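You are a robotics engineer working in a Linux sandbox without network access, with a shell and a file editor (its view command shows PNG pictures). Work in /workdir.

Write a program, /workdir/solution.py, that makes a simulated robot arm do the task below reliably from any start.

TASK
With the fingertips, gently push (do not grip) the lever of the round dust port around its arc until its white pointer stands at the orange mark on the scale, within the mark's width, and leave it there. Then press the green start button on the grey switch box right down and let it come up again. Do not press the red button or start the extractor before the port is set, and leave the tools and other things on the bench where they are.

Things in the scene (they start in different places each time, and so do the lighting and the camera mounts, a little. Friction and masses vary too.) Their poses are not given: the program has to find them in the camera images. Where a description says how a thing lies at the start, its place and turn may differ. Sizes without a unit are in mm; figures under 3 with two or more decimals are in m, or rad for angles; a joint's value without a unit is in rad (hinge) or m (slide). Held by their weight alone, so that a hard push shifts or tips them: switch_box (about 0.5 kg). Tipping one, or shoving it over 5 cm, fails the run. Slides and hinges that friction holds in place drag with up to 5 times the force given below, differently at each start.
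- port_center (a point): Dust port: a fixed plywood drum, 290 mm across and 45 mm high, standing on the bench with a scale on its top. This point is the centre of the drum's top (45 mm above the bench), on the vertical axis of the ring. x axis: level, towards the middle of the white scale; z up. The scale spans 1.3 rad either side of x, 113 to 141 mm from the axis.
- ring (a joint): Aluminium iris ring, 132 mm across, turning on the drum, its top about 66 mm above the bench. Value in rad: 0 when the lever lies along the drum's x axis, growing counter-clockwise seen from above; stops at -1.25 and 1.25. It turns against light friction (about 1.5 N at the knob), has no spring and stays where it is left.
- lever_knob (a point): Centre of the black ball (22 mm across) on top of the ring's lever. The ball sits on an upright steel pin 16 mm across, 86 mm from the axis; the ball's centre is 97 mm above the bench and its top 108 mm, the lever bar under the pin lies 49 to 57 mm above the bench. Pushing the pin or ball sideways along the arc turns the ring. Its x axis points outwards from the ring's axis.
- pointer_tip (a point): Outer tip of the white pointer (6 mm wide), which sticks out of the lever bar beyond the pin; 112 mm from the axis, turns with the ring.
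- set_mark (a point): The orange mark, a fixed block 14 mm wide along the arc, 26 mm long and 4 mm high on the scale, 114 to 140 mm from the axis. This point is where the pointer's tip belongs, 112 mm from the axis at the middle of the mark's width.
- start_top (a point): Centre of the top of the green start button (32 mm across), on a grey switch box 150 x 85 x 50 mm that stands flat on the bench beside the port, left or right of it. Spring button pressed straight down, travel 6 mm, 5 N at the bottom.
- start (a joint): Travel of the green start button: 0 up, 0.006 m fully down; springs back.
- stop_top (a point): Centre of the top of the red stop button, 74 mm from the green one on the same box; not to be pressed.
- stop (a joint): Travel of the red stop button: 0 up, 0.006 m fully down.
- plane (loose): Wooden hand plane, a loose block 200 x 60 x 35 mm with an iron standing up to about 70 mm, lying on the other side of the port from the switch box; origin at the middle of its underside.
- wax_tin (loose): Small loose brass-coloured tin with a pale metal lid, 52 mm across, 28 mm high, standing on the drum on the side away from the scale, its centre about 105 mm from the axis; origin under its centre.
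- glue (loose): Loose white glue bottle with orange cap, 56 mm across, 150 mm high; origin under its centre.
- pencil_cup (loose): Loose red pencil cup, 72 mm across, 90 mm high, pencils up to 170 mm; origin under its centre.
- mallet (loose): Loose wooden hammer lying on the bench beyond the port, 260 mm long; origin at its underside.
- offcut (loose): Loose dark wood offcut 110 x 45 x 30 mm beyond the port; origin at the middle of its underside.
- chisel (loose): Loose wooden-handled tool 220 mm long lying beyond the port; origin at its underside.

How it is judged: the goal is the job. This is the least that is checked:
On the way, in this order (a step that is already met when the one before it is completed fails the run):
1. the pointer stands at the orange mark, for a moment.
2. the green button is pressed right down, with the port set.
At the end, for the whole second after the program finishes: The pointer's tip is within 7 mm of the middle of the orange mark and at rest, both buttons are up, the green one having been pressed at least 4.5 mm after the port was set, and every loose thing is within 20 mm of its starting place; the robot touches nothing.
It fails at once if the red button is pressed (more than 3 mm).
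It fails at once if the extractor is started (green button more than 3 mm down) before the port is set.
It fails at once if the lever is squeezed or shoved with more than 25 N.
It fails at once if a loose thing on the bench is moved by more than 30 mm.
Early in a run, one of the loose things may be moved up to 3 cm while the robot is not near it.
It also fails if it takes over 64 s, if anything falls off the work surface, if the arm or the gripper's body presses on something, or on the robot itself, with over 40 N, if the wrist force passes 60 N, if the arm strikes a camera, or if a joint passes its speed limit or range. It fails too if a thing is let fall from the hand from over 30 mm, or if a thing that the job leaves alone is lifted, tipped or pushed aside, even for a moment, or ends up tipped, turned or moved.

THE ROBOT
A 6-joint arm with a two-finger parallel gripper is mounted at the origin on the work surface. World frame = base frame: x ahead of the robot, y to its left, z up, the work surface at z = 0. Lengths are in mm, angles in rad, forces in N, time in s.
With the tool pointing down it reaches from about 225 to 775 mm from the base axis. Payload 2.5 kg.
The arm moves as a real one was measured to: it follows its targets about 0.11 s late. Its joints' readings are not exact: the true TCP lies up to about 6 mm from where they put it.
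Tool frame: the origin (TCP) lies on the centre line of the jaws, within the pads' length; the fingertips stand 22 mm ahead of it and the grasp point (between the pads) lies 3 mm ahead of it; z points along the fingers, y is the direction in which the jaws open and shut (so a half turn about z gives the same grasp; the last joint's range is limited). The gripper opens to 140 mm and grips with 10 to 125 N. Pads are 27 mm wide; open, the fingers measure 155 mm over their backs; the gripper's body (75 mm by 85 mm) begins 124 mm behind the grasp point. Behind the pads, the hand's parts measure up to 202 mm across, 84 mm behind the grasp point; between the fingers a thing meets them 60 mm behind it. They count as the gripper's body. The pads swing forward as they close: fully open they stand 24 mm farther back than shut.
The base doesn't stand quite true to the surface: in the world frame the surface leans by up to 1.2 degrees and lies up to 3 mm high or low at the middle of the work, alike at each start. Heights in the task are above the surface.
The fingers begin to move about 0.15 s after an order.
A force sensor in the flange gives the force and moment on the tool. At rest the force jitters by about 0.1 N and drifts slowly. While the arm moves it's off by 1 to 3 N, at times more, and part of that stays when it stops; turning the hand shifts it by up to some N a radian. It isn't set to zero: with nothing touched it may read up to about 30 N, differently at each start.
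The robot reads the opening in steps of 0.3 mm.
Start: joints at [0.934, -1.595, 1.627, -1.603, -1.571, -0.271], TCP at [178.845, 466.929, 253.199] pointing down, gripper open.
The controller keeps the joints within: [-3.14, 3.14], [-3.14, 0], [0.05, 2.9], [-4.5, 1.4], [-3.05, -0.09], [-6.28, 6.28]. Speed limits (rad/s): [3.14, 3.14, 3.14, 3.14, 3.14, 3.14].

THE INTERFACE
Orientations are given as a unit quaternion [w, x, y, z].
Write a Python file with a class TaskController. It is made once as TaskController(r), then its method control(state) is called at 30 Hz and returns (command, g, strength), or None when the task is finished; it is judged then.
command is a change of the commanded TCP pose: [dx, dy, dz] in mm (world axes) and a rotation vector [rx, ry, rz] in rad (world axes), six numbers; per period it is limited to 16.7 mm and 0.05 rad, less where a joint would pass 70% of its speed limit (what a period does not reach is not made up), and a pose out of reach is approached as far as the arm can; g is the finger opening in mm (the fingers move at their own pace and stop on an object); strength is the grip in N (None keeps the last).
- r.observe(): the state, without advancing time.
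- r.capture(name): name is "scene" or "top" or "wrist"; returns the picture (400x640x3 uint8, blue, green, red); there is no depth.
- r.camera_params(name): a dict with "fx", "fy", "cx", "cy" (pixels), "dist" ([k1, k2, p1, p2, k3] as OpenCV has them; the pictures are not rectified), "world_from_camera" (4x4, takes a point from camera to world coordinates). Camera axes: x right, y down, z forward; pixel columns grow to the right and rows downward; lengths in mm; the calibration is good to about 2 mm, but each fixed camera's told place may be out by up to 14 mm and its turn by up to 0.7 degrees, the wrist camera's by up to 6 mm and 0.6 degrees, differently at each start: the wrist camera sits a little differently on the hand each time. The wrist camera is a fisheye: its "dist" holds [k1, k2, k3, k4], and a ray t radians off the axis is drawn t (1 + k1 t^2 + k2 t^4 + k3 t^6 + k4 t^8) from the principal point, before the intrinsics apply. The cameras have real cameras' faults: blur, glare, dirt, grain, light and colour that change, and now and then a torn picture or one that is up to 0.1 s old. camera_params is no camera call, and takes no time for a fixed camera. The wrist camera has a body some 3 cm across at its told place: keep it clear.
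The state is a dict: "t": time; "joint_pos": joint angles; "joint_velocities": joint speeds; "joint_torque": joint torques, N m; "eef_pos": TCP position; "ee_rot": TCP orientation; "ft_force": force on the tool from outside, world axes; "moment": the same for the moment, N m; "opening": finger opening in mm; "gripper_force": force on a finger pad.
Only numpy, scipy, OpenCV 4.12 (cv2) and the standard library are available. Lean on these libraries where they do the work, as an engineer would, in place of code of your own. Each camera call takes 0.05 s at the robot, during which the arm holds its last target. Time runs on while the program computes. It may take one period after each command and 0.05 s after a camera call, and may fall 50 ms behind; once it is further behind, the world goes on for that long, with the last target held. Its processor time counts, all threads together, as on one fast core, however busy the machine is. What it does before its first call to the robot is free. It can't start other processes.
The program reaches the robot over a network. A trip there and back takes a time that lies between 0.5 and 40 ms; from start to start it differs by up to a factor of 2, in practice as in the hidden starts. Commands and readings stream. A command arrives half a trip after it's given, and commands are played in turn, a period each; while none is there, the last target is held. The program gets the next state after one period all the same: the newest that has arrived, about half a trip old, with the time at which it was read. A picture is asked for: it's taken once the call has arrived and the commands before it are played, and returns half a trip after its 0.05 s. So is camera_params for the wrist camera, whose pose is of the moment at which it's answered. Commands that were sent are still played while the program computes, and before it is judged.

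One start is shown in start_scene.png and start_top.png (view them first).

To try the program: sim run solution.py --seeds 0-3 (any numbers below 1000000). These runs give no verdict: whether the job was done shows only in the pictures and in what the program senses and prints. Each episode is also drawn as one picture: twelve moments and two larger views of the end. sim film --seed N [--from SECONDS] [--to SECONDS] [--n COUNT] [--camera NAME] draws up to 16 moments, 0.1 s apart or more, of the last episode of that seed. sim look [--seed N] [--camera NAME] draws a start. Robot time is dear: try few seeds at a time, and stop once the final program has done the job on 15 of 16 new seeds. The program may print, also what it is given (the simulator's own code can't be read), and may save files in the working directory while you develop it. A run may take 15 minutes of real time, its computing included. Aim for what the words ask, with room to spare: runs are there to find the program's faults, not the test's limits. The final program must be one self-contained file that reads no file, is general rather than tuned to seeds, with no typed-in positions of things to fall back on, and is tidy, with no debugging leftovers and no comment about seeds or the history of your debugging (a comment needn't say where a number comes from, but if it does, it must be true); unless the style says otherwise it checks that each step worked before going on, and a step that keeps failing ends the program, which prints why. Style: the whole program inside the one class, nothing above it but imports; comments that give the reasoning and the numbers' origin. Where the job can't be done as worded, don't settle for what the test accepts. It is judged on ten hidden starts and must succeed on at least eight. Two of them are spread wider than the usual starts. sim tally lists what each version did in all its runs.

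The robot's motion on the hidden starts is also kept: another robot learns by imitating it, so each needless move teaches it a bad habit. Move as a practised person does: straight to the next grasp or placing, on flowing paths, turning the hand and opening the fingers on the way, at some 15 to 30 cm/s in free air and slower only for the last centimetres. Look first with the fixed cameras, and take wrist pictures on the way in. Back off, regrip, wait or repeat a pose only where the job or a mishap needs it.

View /workdir/start_scene.png

View /workdir/start_top.png

```bash
cd /workdir; ls -la; sim --help; sim run --help; sim look --help; sim film --help; nproc; python3 -V
```

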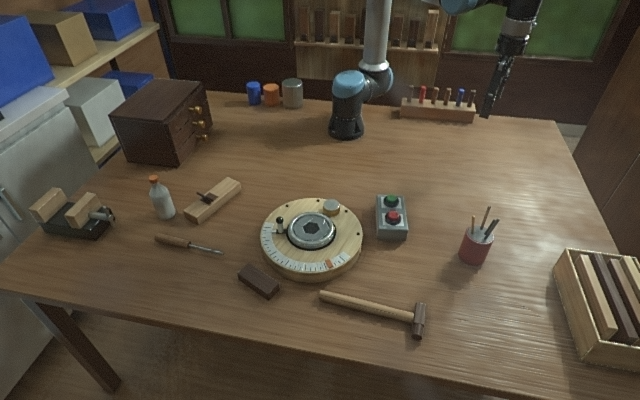

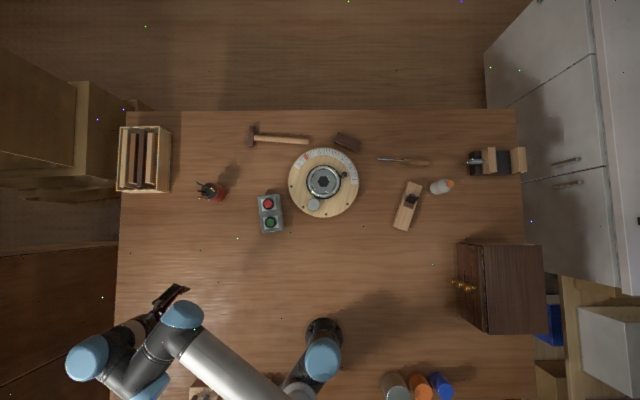

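```text
total 644
drwxr-xr-x  3 agent agent   4096 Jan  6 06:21 .
drwxr-xr-x 23 root  root    4096 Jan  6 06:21 ..
drwxr-xr-x  2 agent agent   4096 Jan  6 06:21 pics
-rw-r--r--  1 agent agent 368780 Jan  1  1970 start_scene.png
-rw-r--r--  1 agent agent 271853 Jan  1  1970 start_top.png
usage: sim [-h] {run,look,film,tally} ...

positional arguments:
  {run,look,film,tally}

options:
  -h, --help            show this help message and exit
usage: sim run [-h] [--seeds SEEDS] [--film] program

positional arguments:
  program

options:
  -h, --help     show this help message and exit
  --seeds SEEDS
  --film
usage: sim look [-h] [--seed SEED] [--camera CAMERA]

options:
  -h, --help       show this help message and exit
  --seed SEED
  --camera CAMERA
usage: sim film [-h] [--seed SEED] [--from START] [--to STOP] [--n N]
                [--camera CAMERA]

options:
  -h, --help       show this help message and exit
  --seed SEED
  --from START
  --to STOP
  --n N
  --camera CAMERA
4
Python 3.13.15
```

```bash
cd /workdir; mkdir -p d; cat > grab.py <<'E'
import numpy as np, cv2, pickle, os, time
class TaskController:
    def __init__(s, r):
        s.r=r
        d={'state':r.observe()}
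        for n in ('scene','top','wrist'):
            d[n]=[r.capture(n) for _ in range(2)]
            d[n+'_p']=r.camera_params(n)
        print({k:v for k,v in d.items() if k.endswith('_p') or k=='state'})
        print(r.observe()['t'])
        pickle.dump(d,open('d/g_%d.pkl'%time.time_ns(),'wb'))
    def control(s,st): return None
E
sim run grab.py --seeds 0-1; ls d pics; sim tally
```

```bash
cd /workdir; sim look --seed 2; sim look --seed 2 --camera wrist; ls pics; python3 -c "import matplotlib, scipy; print(scipy.__version__)"; pip list 2>/dev/null
```

```text
seed 0: ran (1.64 s)
  peaks (forces smoothed over 0.04 s; joint_speed as a share of its limit): {'wrist_N': 0.03, 'joint_speed': 0.0}
  printed:
    {'state': {'t': 0.0, 'joint_pos': array([ 0.933696, -1.5945  ,  1.627212, -1.6035  , -1.5708  , -0.27132 ]), 'joint_velocities': array([ 0.00130121, -0.00078206, -0.00311809, -0.0008773 , -0.00289761,
           -0.00054332]), 'joint_torque': array([-4.11717116e-01, -2.29505535e+01, -2.36908358e+01, -2.63218948e+00,
           -3.56953129e-02,  1.53497050e-03]), 'eef_pos': array([178.84463523, 466.92518218, 253.19295962]), 'ee_rot': array([ 3.09059373e-06,  8.23916897e-01,  5.66710637e-01, -3.33994276e-06]), 'ft_force': array([  3.7860067 ,   7.04778118, -11.79042987]), 'moment': array([ 0.17427821, -0.22299667, -0.07643959]), 'gripper_force': 0.0, 'opening': 139.954}, 'scene_p': {'fx': 381.24, 'fy': 380.86, 'cx': 312.84, 'cy': 198.35, 'dist': array([0., 0., 0., 0., 0.]), 'world_from_camera': array([[-2.10746613e-01,  6.58395604e-01, -7.22565633e-01,
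             1.35057957e+03],
           [ 9.77141685e-01,  1.63002631e-01, -1.36470765e-01,
             1.30715499e+02],
           [ 2.79283469e-02, -7.34809751e-01, -6.77698043e-01,
             8.26581659e+02],
           [ 0.00000000e+00,  0.00000000e+00,  0.00000000e+00,
             1.00000000e+00]])}, 'top_p': {'fx': 293.47222222222223, 'fy': 293.47222222222223, 'cx': 327.0388888888889, 'cy': 193.57222222222222, 'dist': array([0., 0., 0., 0., 0.]), 'world_from_camera': array([[ 5.26317948e-03, -9.95918967e-01,  9.00983377e-02,
             4.67783613e+02],
           [-9.99895246e-01, -4.02645058e-03,  1.39026942e-02,
            -3.25459612e+01],
           [-1.34831804e-02, -9.01620719e-02, -9.95835832e-01,
             1.23491782e+03],
           [ 0.00000000e+00,  0.00000000e+00,  0.00000000e+00,
             1.00000000e+00]])}, 'wrist_p': {'fx': 246.508, 'fy': 246.572, 'cx': 308.144, 'cy': 213.012, 'dist': array([-0.02361,  0.00321, -0.00162, -0.00013]), 'world_from_camera': array([[ 9.33727048e-01, -3.49356765e-01, -7.81258671e-02,
             1.94096240e+02],
           [-3.57981729e-01, -9.12244972e-01, -1.99143647e-01,
             5.36418898e+02],
           [-1.69774904e-03,  2.13913443e-01, -9.76851144e-01,
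             4.53446297e+02],
           [ 0.00000000e+00,  0.00000000e+00,  0.00000000e+00,
             1.00000000e+00]])}}
    0.3417
seed 1: ran (1.67 s)
  peaks (forces smoothed over 0.04 s; joint_speed as a share of its limit): {'wrist_N': 0.03, 'joint_speed': 0.0}
  printed:
    {'state': {'t': 0.0, 'joint_pos': array([ 0.933696, -1.5945  ,  1.6272  , -1.6035  , -1.5708  , -0.271296]), 'joint_velocities': array([-0.00063043,  0.00057961, -0.00270611,  0.000169  ,  0.00247755,
            0.00189396]), 'joint_torque': array([-4.10863901e-01, -2.29557129e+01, -2.36888885e+01, -2.63160517e+00,
           -3.13475205e-02,  3.62511322e-03]), 'eef_pos': array([178.84702435, 466.92841051, 253.1988611 ]), 'ee_rot': array([1.13956554e-06, 8.23923698e-01, 5.66700750e-01, 2.33401119e-06]), 'ft_force': array([ 0.98628543, -6.88207492, -3.04472561]), 'moment': array([-0.06781958,  0.03093806, -0.07869021]), 'gripper_force': 0.0, 'opening': 139.954}, 'scene_p': {'fx': 381.24, 'fy': 380.86, 'cx': 312.84, 'cy': 198.35, 'dist': array([0., 0., 0., 0., 0.]), 'world_from_camera': array([[-2.34256768e-01,  6.82499248e-01, -6.92328349e-01,
             1.33808950e+03],
           [ 9.72166310e-01,  1.67424038e-01, -1.63895871e-01,
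             1.53886644e+02],
           [ 4.05359953e-03, -7.11452013e-01, -7.02722990e-01,
             8.19824780e+02],
           [ 0.00000000e+00,  0.00000000e+00,  0.00000000e+00,
             1.00000000e+00]])}, 'top_p': {'fx': 293.47222222222223, 'fy': 293.47222222222223, 'cx': 327.0388888888889, 'cy': 193.57222222222222, 'dist': array([0., 0., 0., 0., 0.]), 'world_from_camera': array([[ 1.47963973e-02, -9.95416749e-01,  9.44804901e-02,
             4.56895821e+02],
           [-9.99860293e-01, -1.54645544e-02, -6.34359904e-03,
            -8.55086659e+00],
           [ 7.77562341e-03, -9.43734281e-02, -9.95506502e-01,
             1.21090402e+03],
           [ 0.00000000e+00,  0.00000000e+00,  0.00000000e+00,
             1.00000000e+00]])}, 'wrist_p': {'fx': 246.508, 'fy': 246.572, 'cx': 308.144, 'cy': 213.012, 'dist': array([-0.02361,  0.00321, -0.00162, -0.00013]), 'world_from_camera': array([[ 9.33727084e-01, -3.49356633e-01, -7.81260259e-02,
             1.94087546e+02],
           [-3.57981634e-01, -9.12244997e-01, -1.99143703e-01,
             5.36423069e+02],
           [-1.69790257e-03,  2.13913552e-01, -9.76851119e-01,
             4.53451315e+02],
           [ 0.00000000e+00,  0.00000000e+00,  0.00000000e+00,
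             1.00000000e+00]])}}
    0.3667
2 run
d:
g_1799216517899507152.pkl
g_1799216518376695544.pkl

pics:
version 1, grab.py: 2 runs, on seeds 0-1; peak wrist force 0 N, highest fall 0 mm, largest shift of a thing to be left alone 0 mm
The program as it stands hasn't run.
```

```text
picture: /workdir/pics/look_1.png
picture: /workdir/pics/look_2.png
look_1.png
look_2.png
Traceback (most recent call last):
  File "<string>", line 1, in <module>
    import matplotlib, scipy; print(scipy.__version__)
    ^^^^^^^^^^^^^^^^^^^^^^^^
ModuleNotFoundError: No module named 'matplotlib'
```

View /workdir/pics/look_1.png

View /workdir/pics/look_2.png

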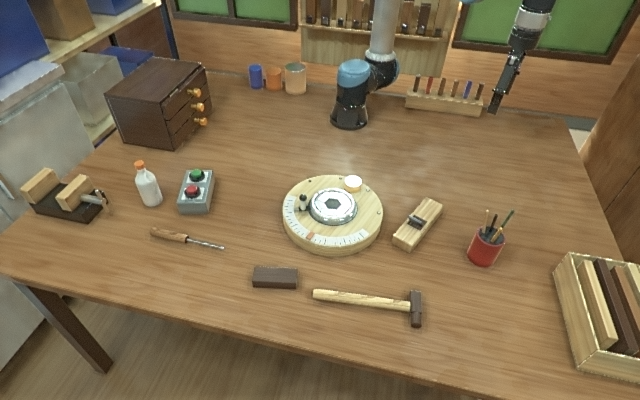

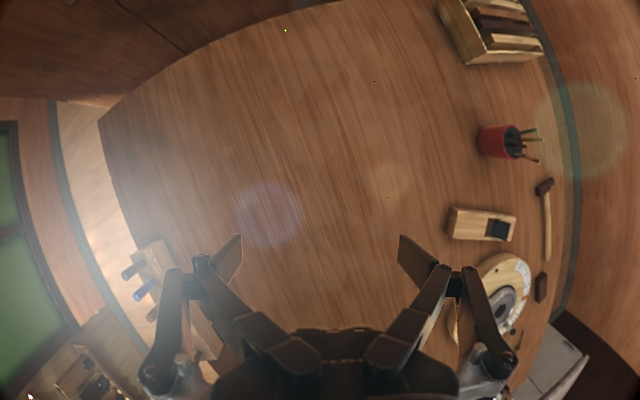

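```bash
cd /workdir; sed -i '/print/d' grab.py; sim run grab.py --seeds 2-15 | tail -3; cat > v.py <<'E'
import numpy as np, cv2, pickle, glob
D=[pickle.load(open(f,'rb')) for f in sorted(glob.glob('d/g_*.pkl'))]
def bird(img,p,z,x0=250,x1=950,y0=-500,y1=500,res=2):
    T=np.linalg.inv(p['world_from_camera'])
    X,Y=np.meshgrid(np.arange(x1,x0,-res),np.arange(y1,y0,-res),indexing='ij')
    P=np.stack([X,Y,np.full(X.shape,z),np.ones(X.shape)],-1)@T.T
    return cv2.remap(img,(P[...,0]/P[...,2]*p['fx']+p['cx']).astype('f4'),(P[...,1]/P[...,2]*p['fy']+p['cy']).astype('f4'),cv2.INTER_CUBIC)
if __name__=='__main__':
  for n in ('top','scene'):
    ims=[bird(d[n][0],d[n+'_p'],45) for d in D]
    cv2.imwrite(f'pics/b_{n}.png',np.vstack([np.hstack(ims[i:i+4]) for i in range(0,16,4)]))
E
python3 v.py
```

View /workdir/pics/b_top.png

View /workdir/pics/b_scene.png

```text
seed 15: ran (1.66 s)
  peaks (forces smoothed over 0.04 s; joint_speed as a share of its limit): {'wrist_N': 0.03, 'joint_speed': 0.0}
14 run
```

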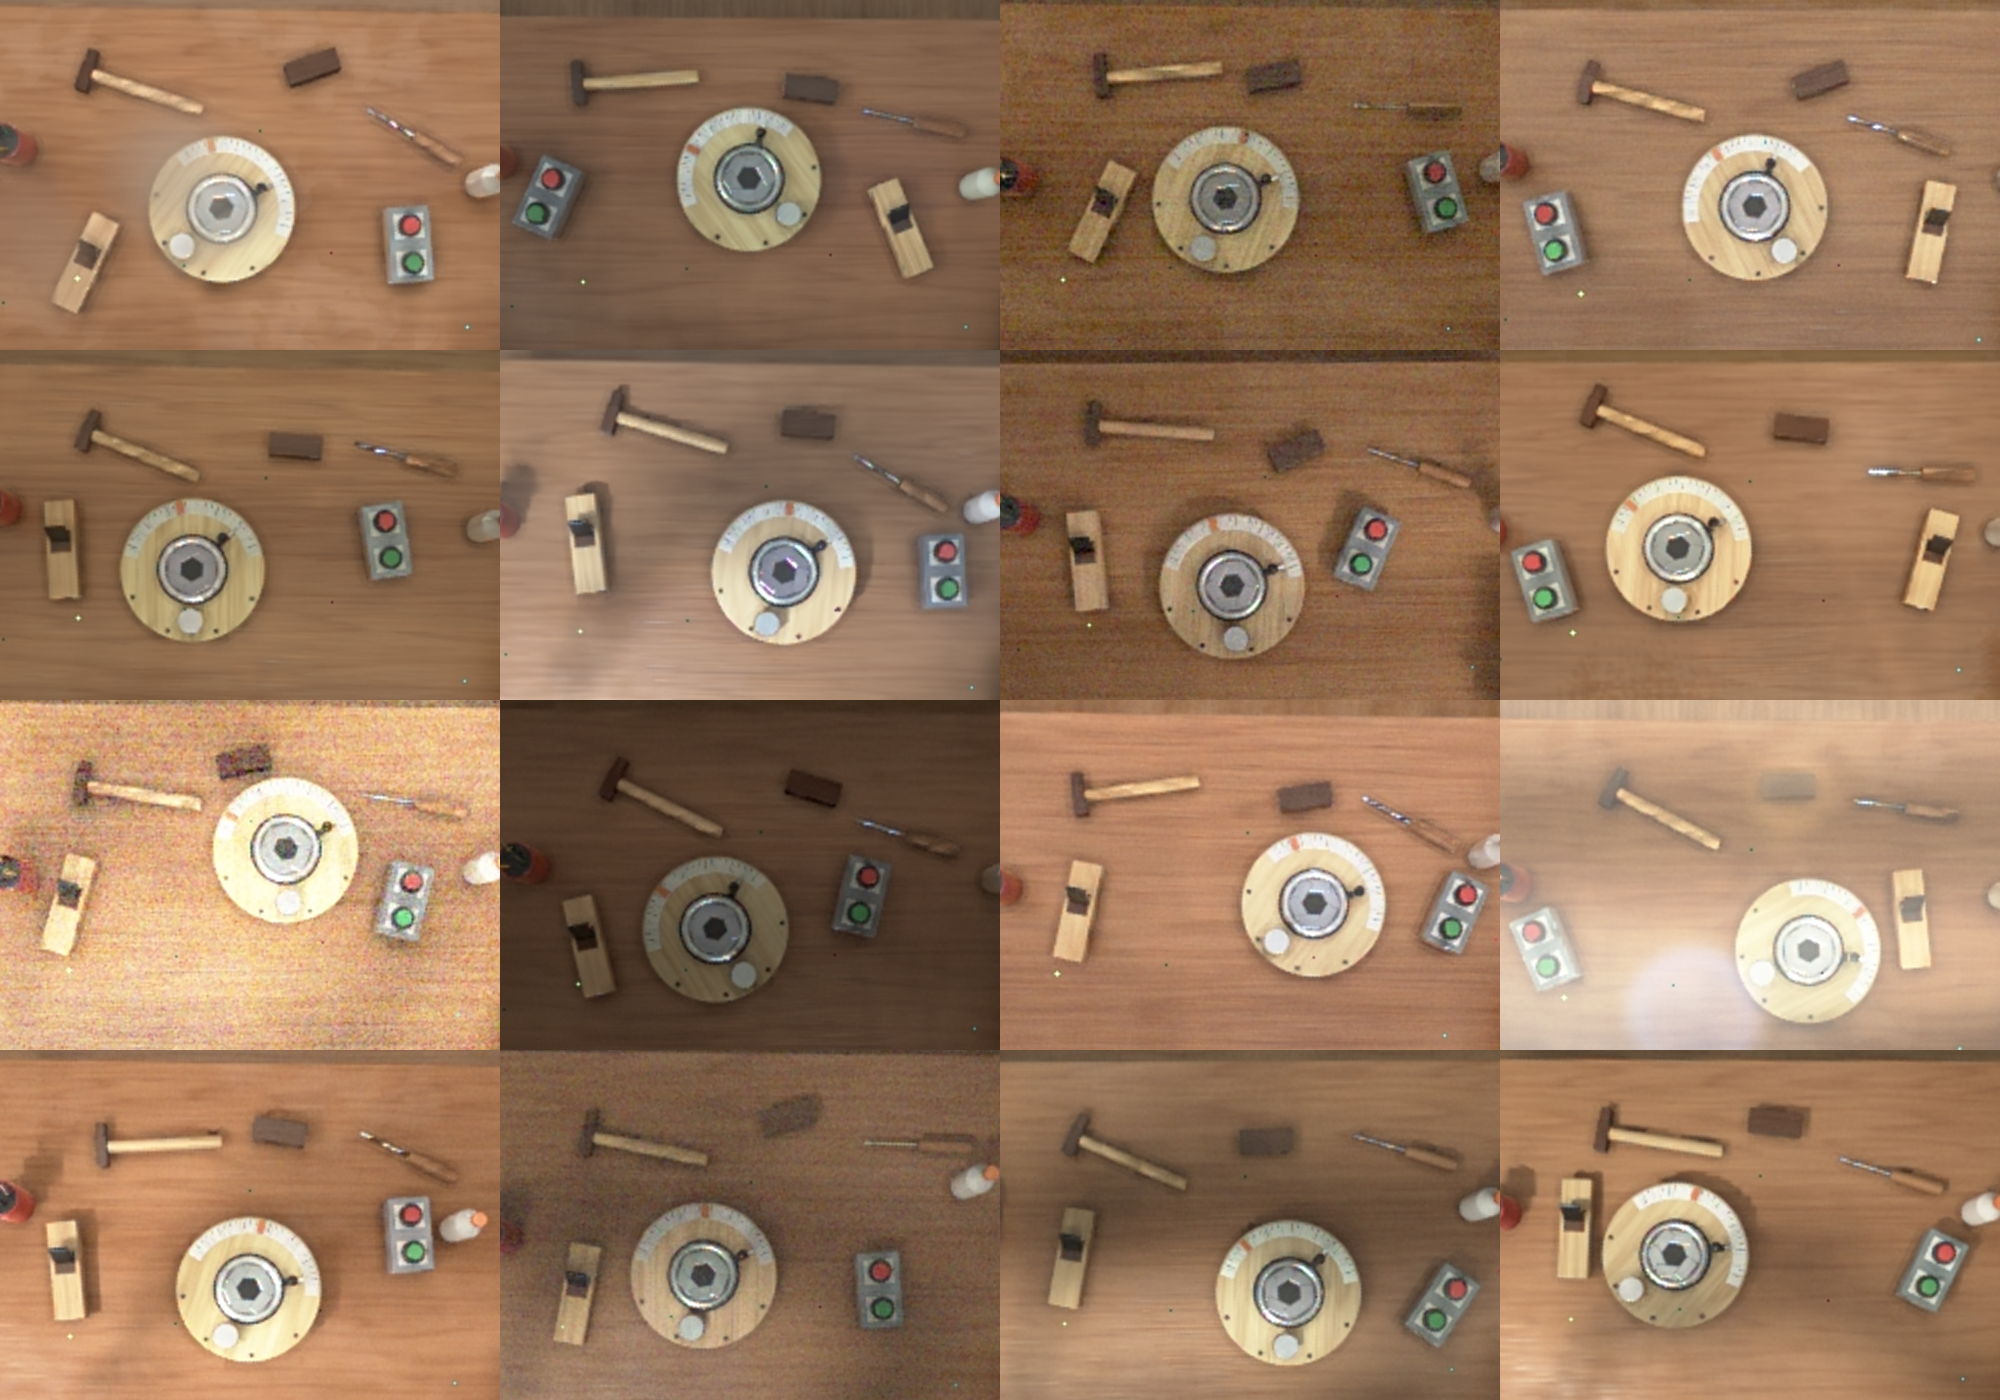

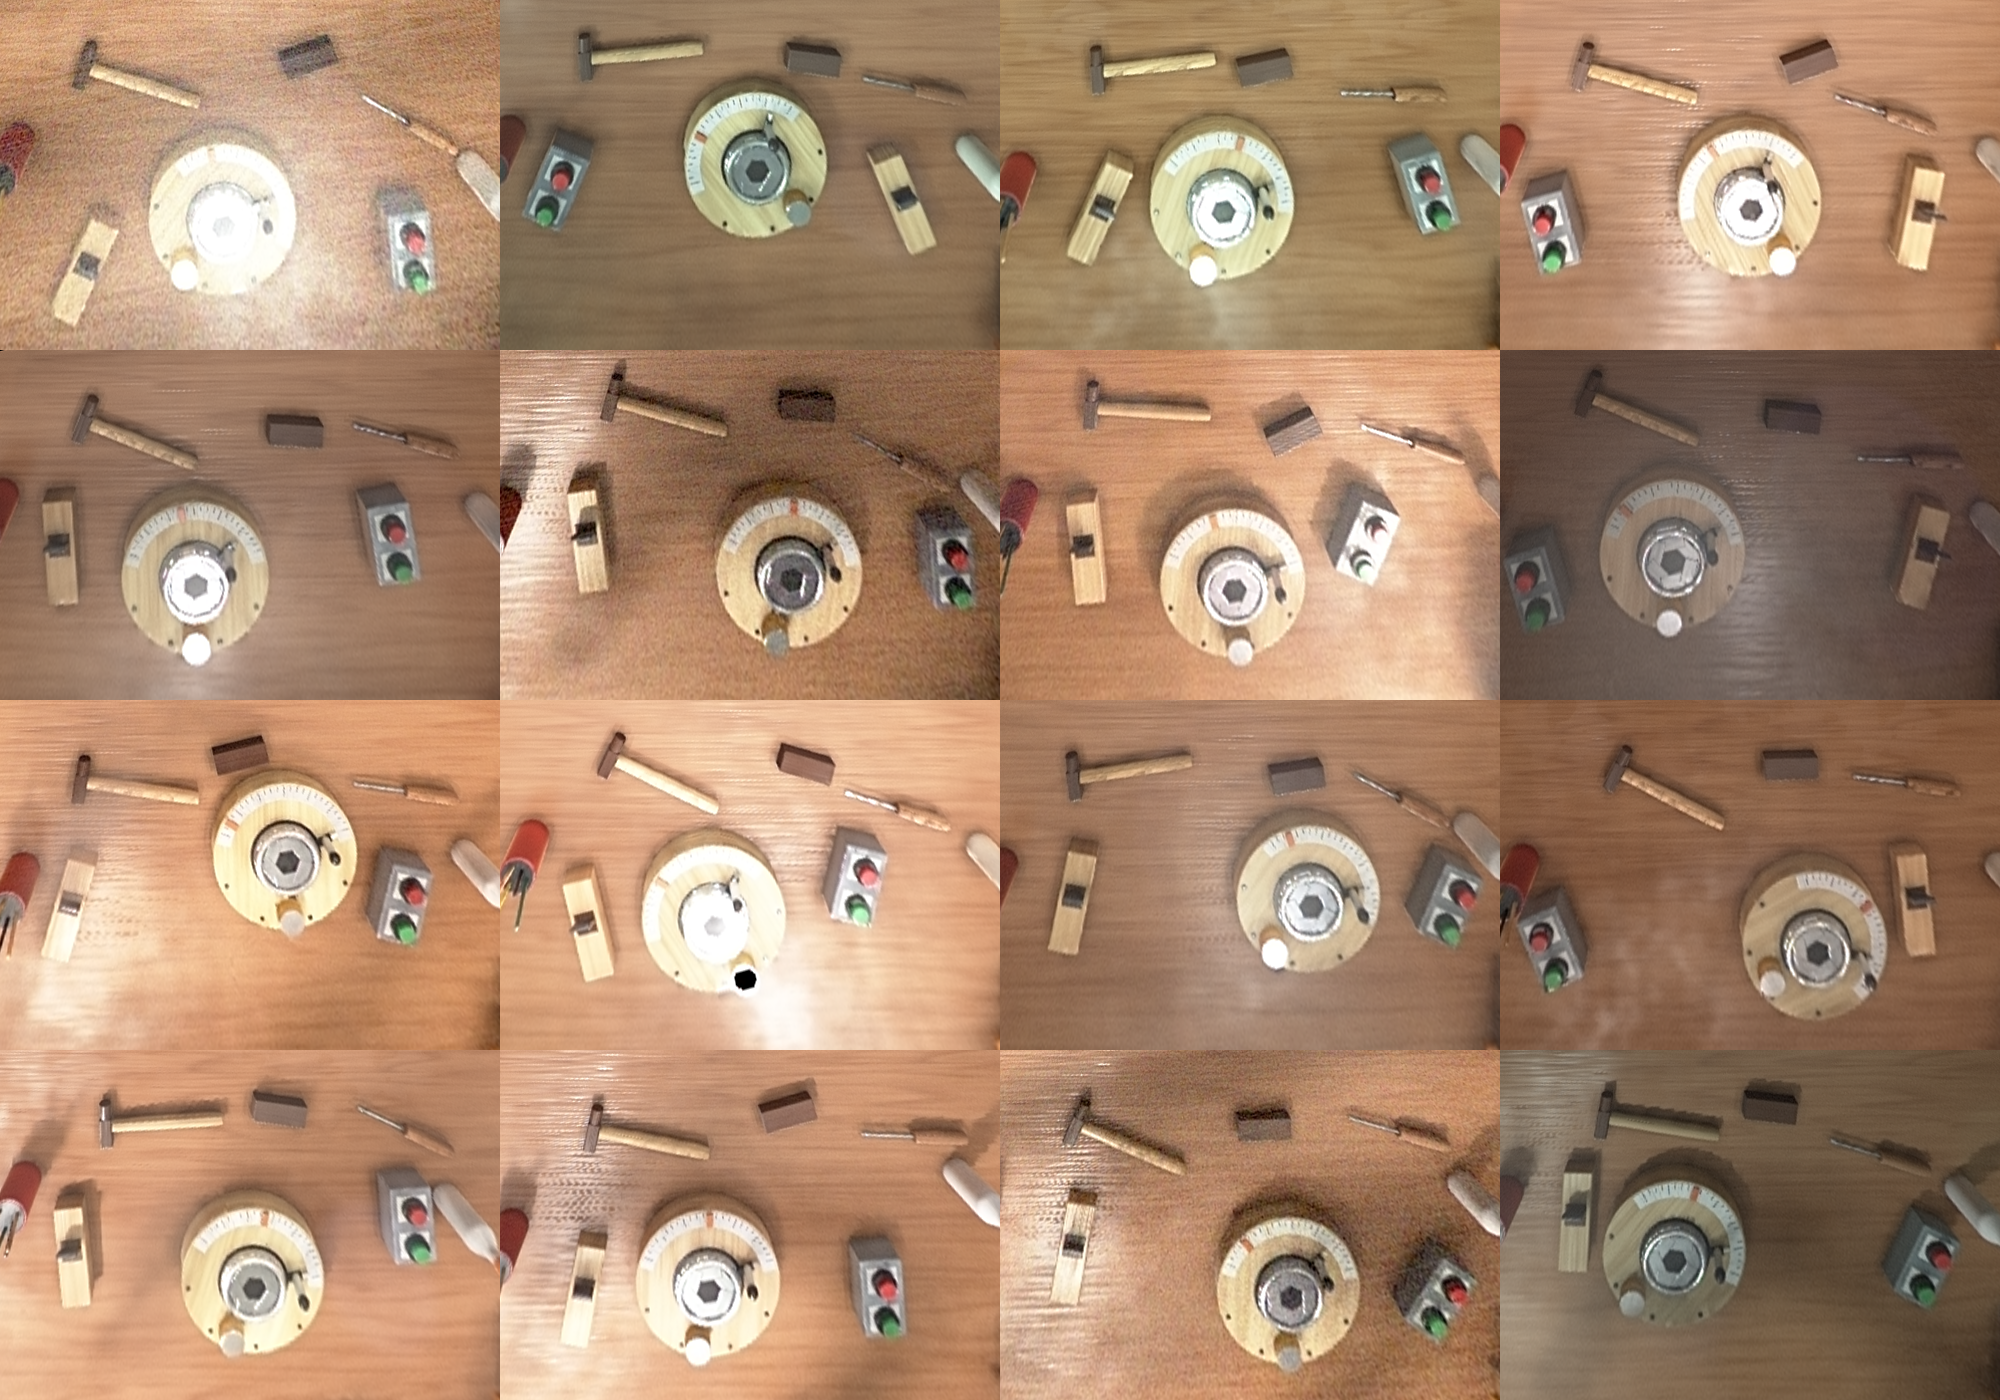

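```bash
cd /workdir; cat > coarse.py <<'E'
import numpy as np, cv2, time
from v import D
def project(cam,P):
    T=cam['world_from_camera']; q=(P-T[:3,3])@T[:3,:3]
    return q[...,0]/q[...,2]*cam['fx']+cam['cx'], q[...,1]/q[...,2]*cam['fy']+cam['cy']
def sample(img,cam,P):
    u,v=project(cam,P); return cv2.remap(img,u.astype('f4'),v.astype('f4'),cv2.INTER_LINEAR,borderMode=cv2.BORDER_REPLICATE).astype('f4')
def grid(xs,ys,z):
    X,Y=np.meshgrid(xs,ys,indexing='ij'); return np.dstack([X,Y,np.full(X.shape,z)])
def polar(c,rs,an,z):
    return np.dstack([c[0]+np.outer(rs,np.cos(an)),c[1]+np.outer(rs,np.sin(an)),np.full((len(rs),len(an)),z)])
xs=np.arange(200,900,4.);ys=np.arange(-600,600,4.)
def drum(img,cam):
    tot=0
    for z,rings in ((45,(145,)),(62,(68,))):
        b=cv2.GaussianBlur(sample(img,cam,grid(xs,ys,z)),(0,0),0.8)
        gx=cv2.Sobel(b,-1,0,1);gy=cv2.Sobel(b,-1,1,0)
        m=(gx*gx+gy*gy).sum(2); m=m+4*np.median(m)
        c=(gx*gx-gy*gy).sum(2)/m; s=(2*gx*gy).sum(2)/m
        k=np.arange(-40,41)*4.; X,Y=np.meshgrid(k,k,indexing='ij'); a=np.arctan2(Y,X)
        w=np.exp(-.5*((np.hypot(X,Y)-rings[0])/3)**2); w/=w.sum()
        tot=tot+cv2.filter2D(c,-1,w*np.cos(2*a))+cv2.filter2D(s,-1,w*np.sin(2*a))
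    i,j=np.unravel_index(tot.argmax(),tot.shape); pk=tot[i,j]
    t=tot.copy(); t[max(i-8,0):i+9,max(j-8,0):j+9]=0
    return np.array([xs[i],ys[j]]),pk,t.max()
an=np.arange(-np.pi,np.pi,0.02)
def peak(p,w,off):
    from scipy.ndimage import uniform_filter1d as U
    p=U(p,w,mode='wrap'); return p-np.maximum(np.roll(p,off),np.roll(p,-off))
def ang(img,cam,c):
    b=sample(img,cam,polar(c,np.arange(118,138,3.),an,49)).mean(0)+10
    o=peak((b[:,2]-b[:,1])/b.sum(1)+.5*(b[:,2]-b[:,0])/b.sum(1),5,7)
    g=np.log(sample(img,cam,polar(c,np.arange(81,94,3.),an,97)).mean((0,2))+10)
    k=peak(-g,8,14)
    return o,k
def top2(p):
    i=p.argmax(); q=np.roll(p,-i)[15:-15]; return '%5.2f %.2f/%.2f'%(an[i],p[i],q.max())
def button(img,cam):
    b=sample(img,cam,grid(xs,ys,68))+10
    def blob(m): return cv2.GaussianBlur(m,(0,0),2)-cv2.GaussianBlur(m,(0,0),6)
    S=b.sum(2)
    g=blob((b[...,1]-np.maximum(b[...,0],b[...,2]))/S); r=blob((b[...,2]-np.maximum(b[...,0],b[...,1]))/S)
    k=np.arange(-21,22)*4.; ring=(abs(np.hypot(k[:,None],k)-74)<5).astype('u1')
    t=np.minimum(g,cv2.dilate(r,ring))
    t=g*np.sqrt(np.maximum(cv2.dilate(r,ring),0))
    i,j=np.unravel_index(t.argmax(),t.shape); pk=t[i,j];gg=g[i,j]; t[max(i-8,0):i+9,max(j-8,0):j+9]=0
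    return np.array([xs[i],ys[j]]),round(float(gg),3),round(float(pk/t.max()),1)
for i,d in enumerate(D):
    for n in ('top','scene'):
        t0=time.time();img=d[n][0];cam=d[n+'_p']
        c,p,p2=drum(img,cam); o,k=ang(img,cam,c); b=button(img,cam)
        print(i,n.ljust(5),c,'%.2f/%.2f'%(p,p2),'mark',top2(o),'knob',top2(k),b,b[0]-c,'%.3f'%(time.time()-t0))
E
python3 coarse.py
```

```text
0 top   [532.  60.] 1.70/0.66 mark  0.16 0.11/0.01 knob -1.14 0.60/0.11 (array([ 424., -324.]), 0.095, 2.9) [-108. -384.] 0.508
0 scene [516.  56.] 0.89/0.34 mark  0.18 0.03/0.03 knob -1.08 0.28/0.12 (array([ 416., -324.]), 0.071, 1.4) [-100. -380.] 0.064
1 top   [592.   4.] 1.78/0.57 mark  1.08 0.20/0.01 knob -0.28 0.80/0.11 (array([524., 420.]), 0.091, 2.6) [-68. 416.] 0.064
1 scene [624.  -8.] 1.48/0.64 mark  1.10 0.13/0.04 knob -0.42 0.40/0.39 (array([544., 400.]), 0.09, 3.7) [-80. 408.] 0.067
2 top   [552.  52.] 1.59/0.39 mark -0.30 0.16/0.03 knob -1.20 0.71/0.14 (array([ 532., -388.]), 0.118, 1.9) [ -20. -440.] 0.074
2 scene [540.  56.] 1.44/0.72 mark -0.26 0.12/0.03 knob -1.10 0.66/0.39 (array([ 536., -364.]), 0.092, 1.6) [  -4. -420.] 0.070
3 top   [536.  -8.] 1.77/0.66 mark  0.62 0.17/0.01 knob -0.38 0.80/0.13 (array([452., 384.]), 0.11, 2.1) [-84. 392.] 0.056
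3 scene [544.   0.] 1.30/0.69 mark  0.62 0.10/0.02 knob -0.34 0.61/0.19 (array([460., 388.]), 0.112, 1.6) [-84. 388.] 0.068
4 top   [512. 116.] 1.75/0.58 mark  0.20 0.19/0.01 knob -0.84 0.89/0.17 (array([ 532., -280.]), 0.104, 2.0) [  20. -396.] 0.058
4 scene [492. 112.] 1.40/0.73 mark  0.18 0.07/0.01 knob -0.80 0.44/0.19 (array([ 532., -292.]), 0.082, 1.8) [  40. -404.] 0.058
5 top   [508. -64.] 1.77/0.61 mark -0.10 0.18/0.02 knob -0.96 0.66/0.26 (array([ 472., -388.]), 0.082, 3.1) [ -36. -324.] 0.057
5 scene [508. -76.] 1.25/0.44 mark -0.08 0.20/0.09 knob -0.96 0.55/0.42 (array([ 488., -404.]), 0.119, 1.9) [ -20. -328.] 0.059
6 top   [480.  40.] 1.62/0.56 mark  0.28 0.20/0.02 knob -1.18 0.81/0.30 (array([ 524., -216.]), 0.101, 1.5) [  44. -256.] 0.062
6 scene [488.  36.] 1.47/0.60 mark  0.30 0.12/0.02 knob -1.14 0.66/0.49 (array([604., 472.]), 0.069, 2.4) [116. 436.] 0.063
7 top   [552. 144.] 1.80/0.59 mark  0.82 0.18/0.03 knob -1.00 0.85/0.08 (array([456., 404.]), 0.116, 2.2) [-96. 260.] 0.061
7 scene [540. 156.] 1.43/0.65 mark  0.80 0.10/0.00 knob -0.90 0.35/0.22 (array([440., 420.]), 0.071, 2.0) [-100.  264.] 0.062
8 top   [652. -68.] 1.50/0.39 mark  1.02 0.11/0.02 knob -1.14 0.77/0.08 (array([ 516., -300.]), 0.105, 2.3) [-136. -232.] 0.060
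8 scene [640. -68.] 1.39/0.54 mark  1.02 0.16/0.04 knob -1.08 0.87/0.84 (array([ 512., -296.]), 0.129, 2.7) [-128. -228.] 0.060
9 top   [492.  72.] 1.75/0.62 mark  0.94 0.21/0.02 knob -0.48 0.95/0.15 (array([ 524., -216.]), 0.112, 2.5) [  32. -288.] 0.058
9 scene [516.  76.] 1.20/0.51 mark  0.94 0.08/0.04 knob -2.38 3.03/0.72 (array([ 556., -204.]), 0.074, 1.0) [  40. -280.] 0.072
10 top   [ 540. -124.] 1.73/0.56 mark  0.28 0.17/0.02 knob -1.30 0.82/0.09 (array([ 492., -396.]), 0.097, 2.2) [ -48. -272.] 0.069
10 scene [ 552. -116.] 1.51/0.75 mark  0.30 0.13/0.05 knob -1.24 0.57/0.49 (array([ 508., -384.]), 0.094, 2.0) [ -44. -268.] 0.064
11 top   [ 448. -112.] 1.71/0.58 mark -0.94 0.09/0.01 knob -1.68 0.24/0.01 (array([416., 400.]), 0.04, 2.3) [-32. 512.] 0.053
11 scene [ 460. -128.] 1.45/0.88 mark -0.90 0.13/0.04 knob -1.64 0.82/0.48 (array([424., 388.]), 0.099, 1.7) [-36. 516.] 0.062
12 top   [472.   4.] 1.73/0.58 mark -0.20 0.18/0.03 knob -1.36 0.82/0.25 (array([ 544., -324.]), 0.11, 1.9) [  72. -328.] 0.060
12 scene [492.  -4.] 1.27/0.51 mark -0.20 0.14/0.03 knob -0.70 0.85/0.80 (array([ 568., -328.]), 0.104, 2.1) [  76. -324.] 0.062
13 top   [500.  96.] 1.67/0.50 mark -0.04 0.18/0.02 knob -1.12 0.59/0.39 (array([ 432., -264.]), 0.09, 3.2) [ -68. -360.] 0.071
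13 scene [484.  84.] 1.27/0.56 mark -0.02 0.15/0.05 knob -1.06 0.77/0.16 (array([ 428., -268.]), 0.112, 2.2) [ -56. -352.] 0.058
14 top   [464. -76.] 1.69/0.56 mark  0.74 0.19/0.02 knob -0.68 0.75/0.37 (array([ 412., -364.]), 0.097, 3.1) [ -52. -288.] 0.056
14 scene [472. -76.] 1.23/0.43 mark  0.74 0.18/0.02 knob -0.62 0.85/0.30 (array([ 428., -356.]), 0.118, 1.9) [ -44. -280.] 0.059
15 top   [540. 152.] 1.72/0.73 mark -0.34 0.20/0.01 knob -1.42 0.54/0.20 (array([ 480., -352.]), 0.097, 1.6) [ -60. -504.] 0.055
15 scene [548. 152.] 1.34/0.60 mark -0.34 0.17/0.03 knob -1.38 0.63/0.51 (array([ 488., -336.]), 0.093, 3.3) [ -60. -488.] 0.058
```

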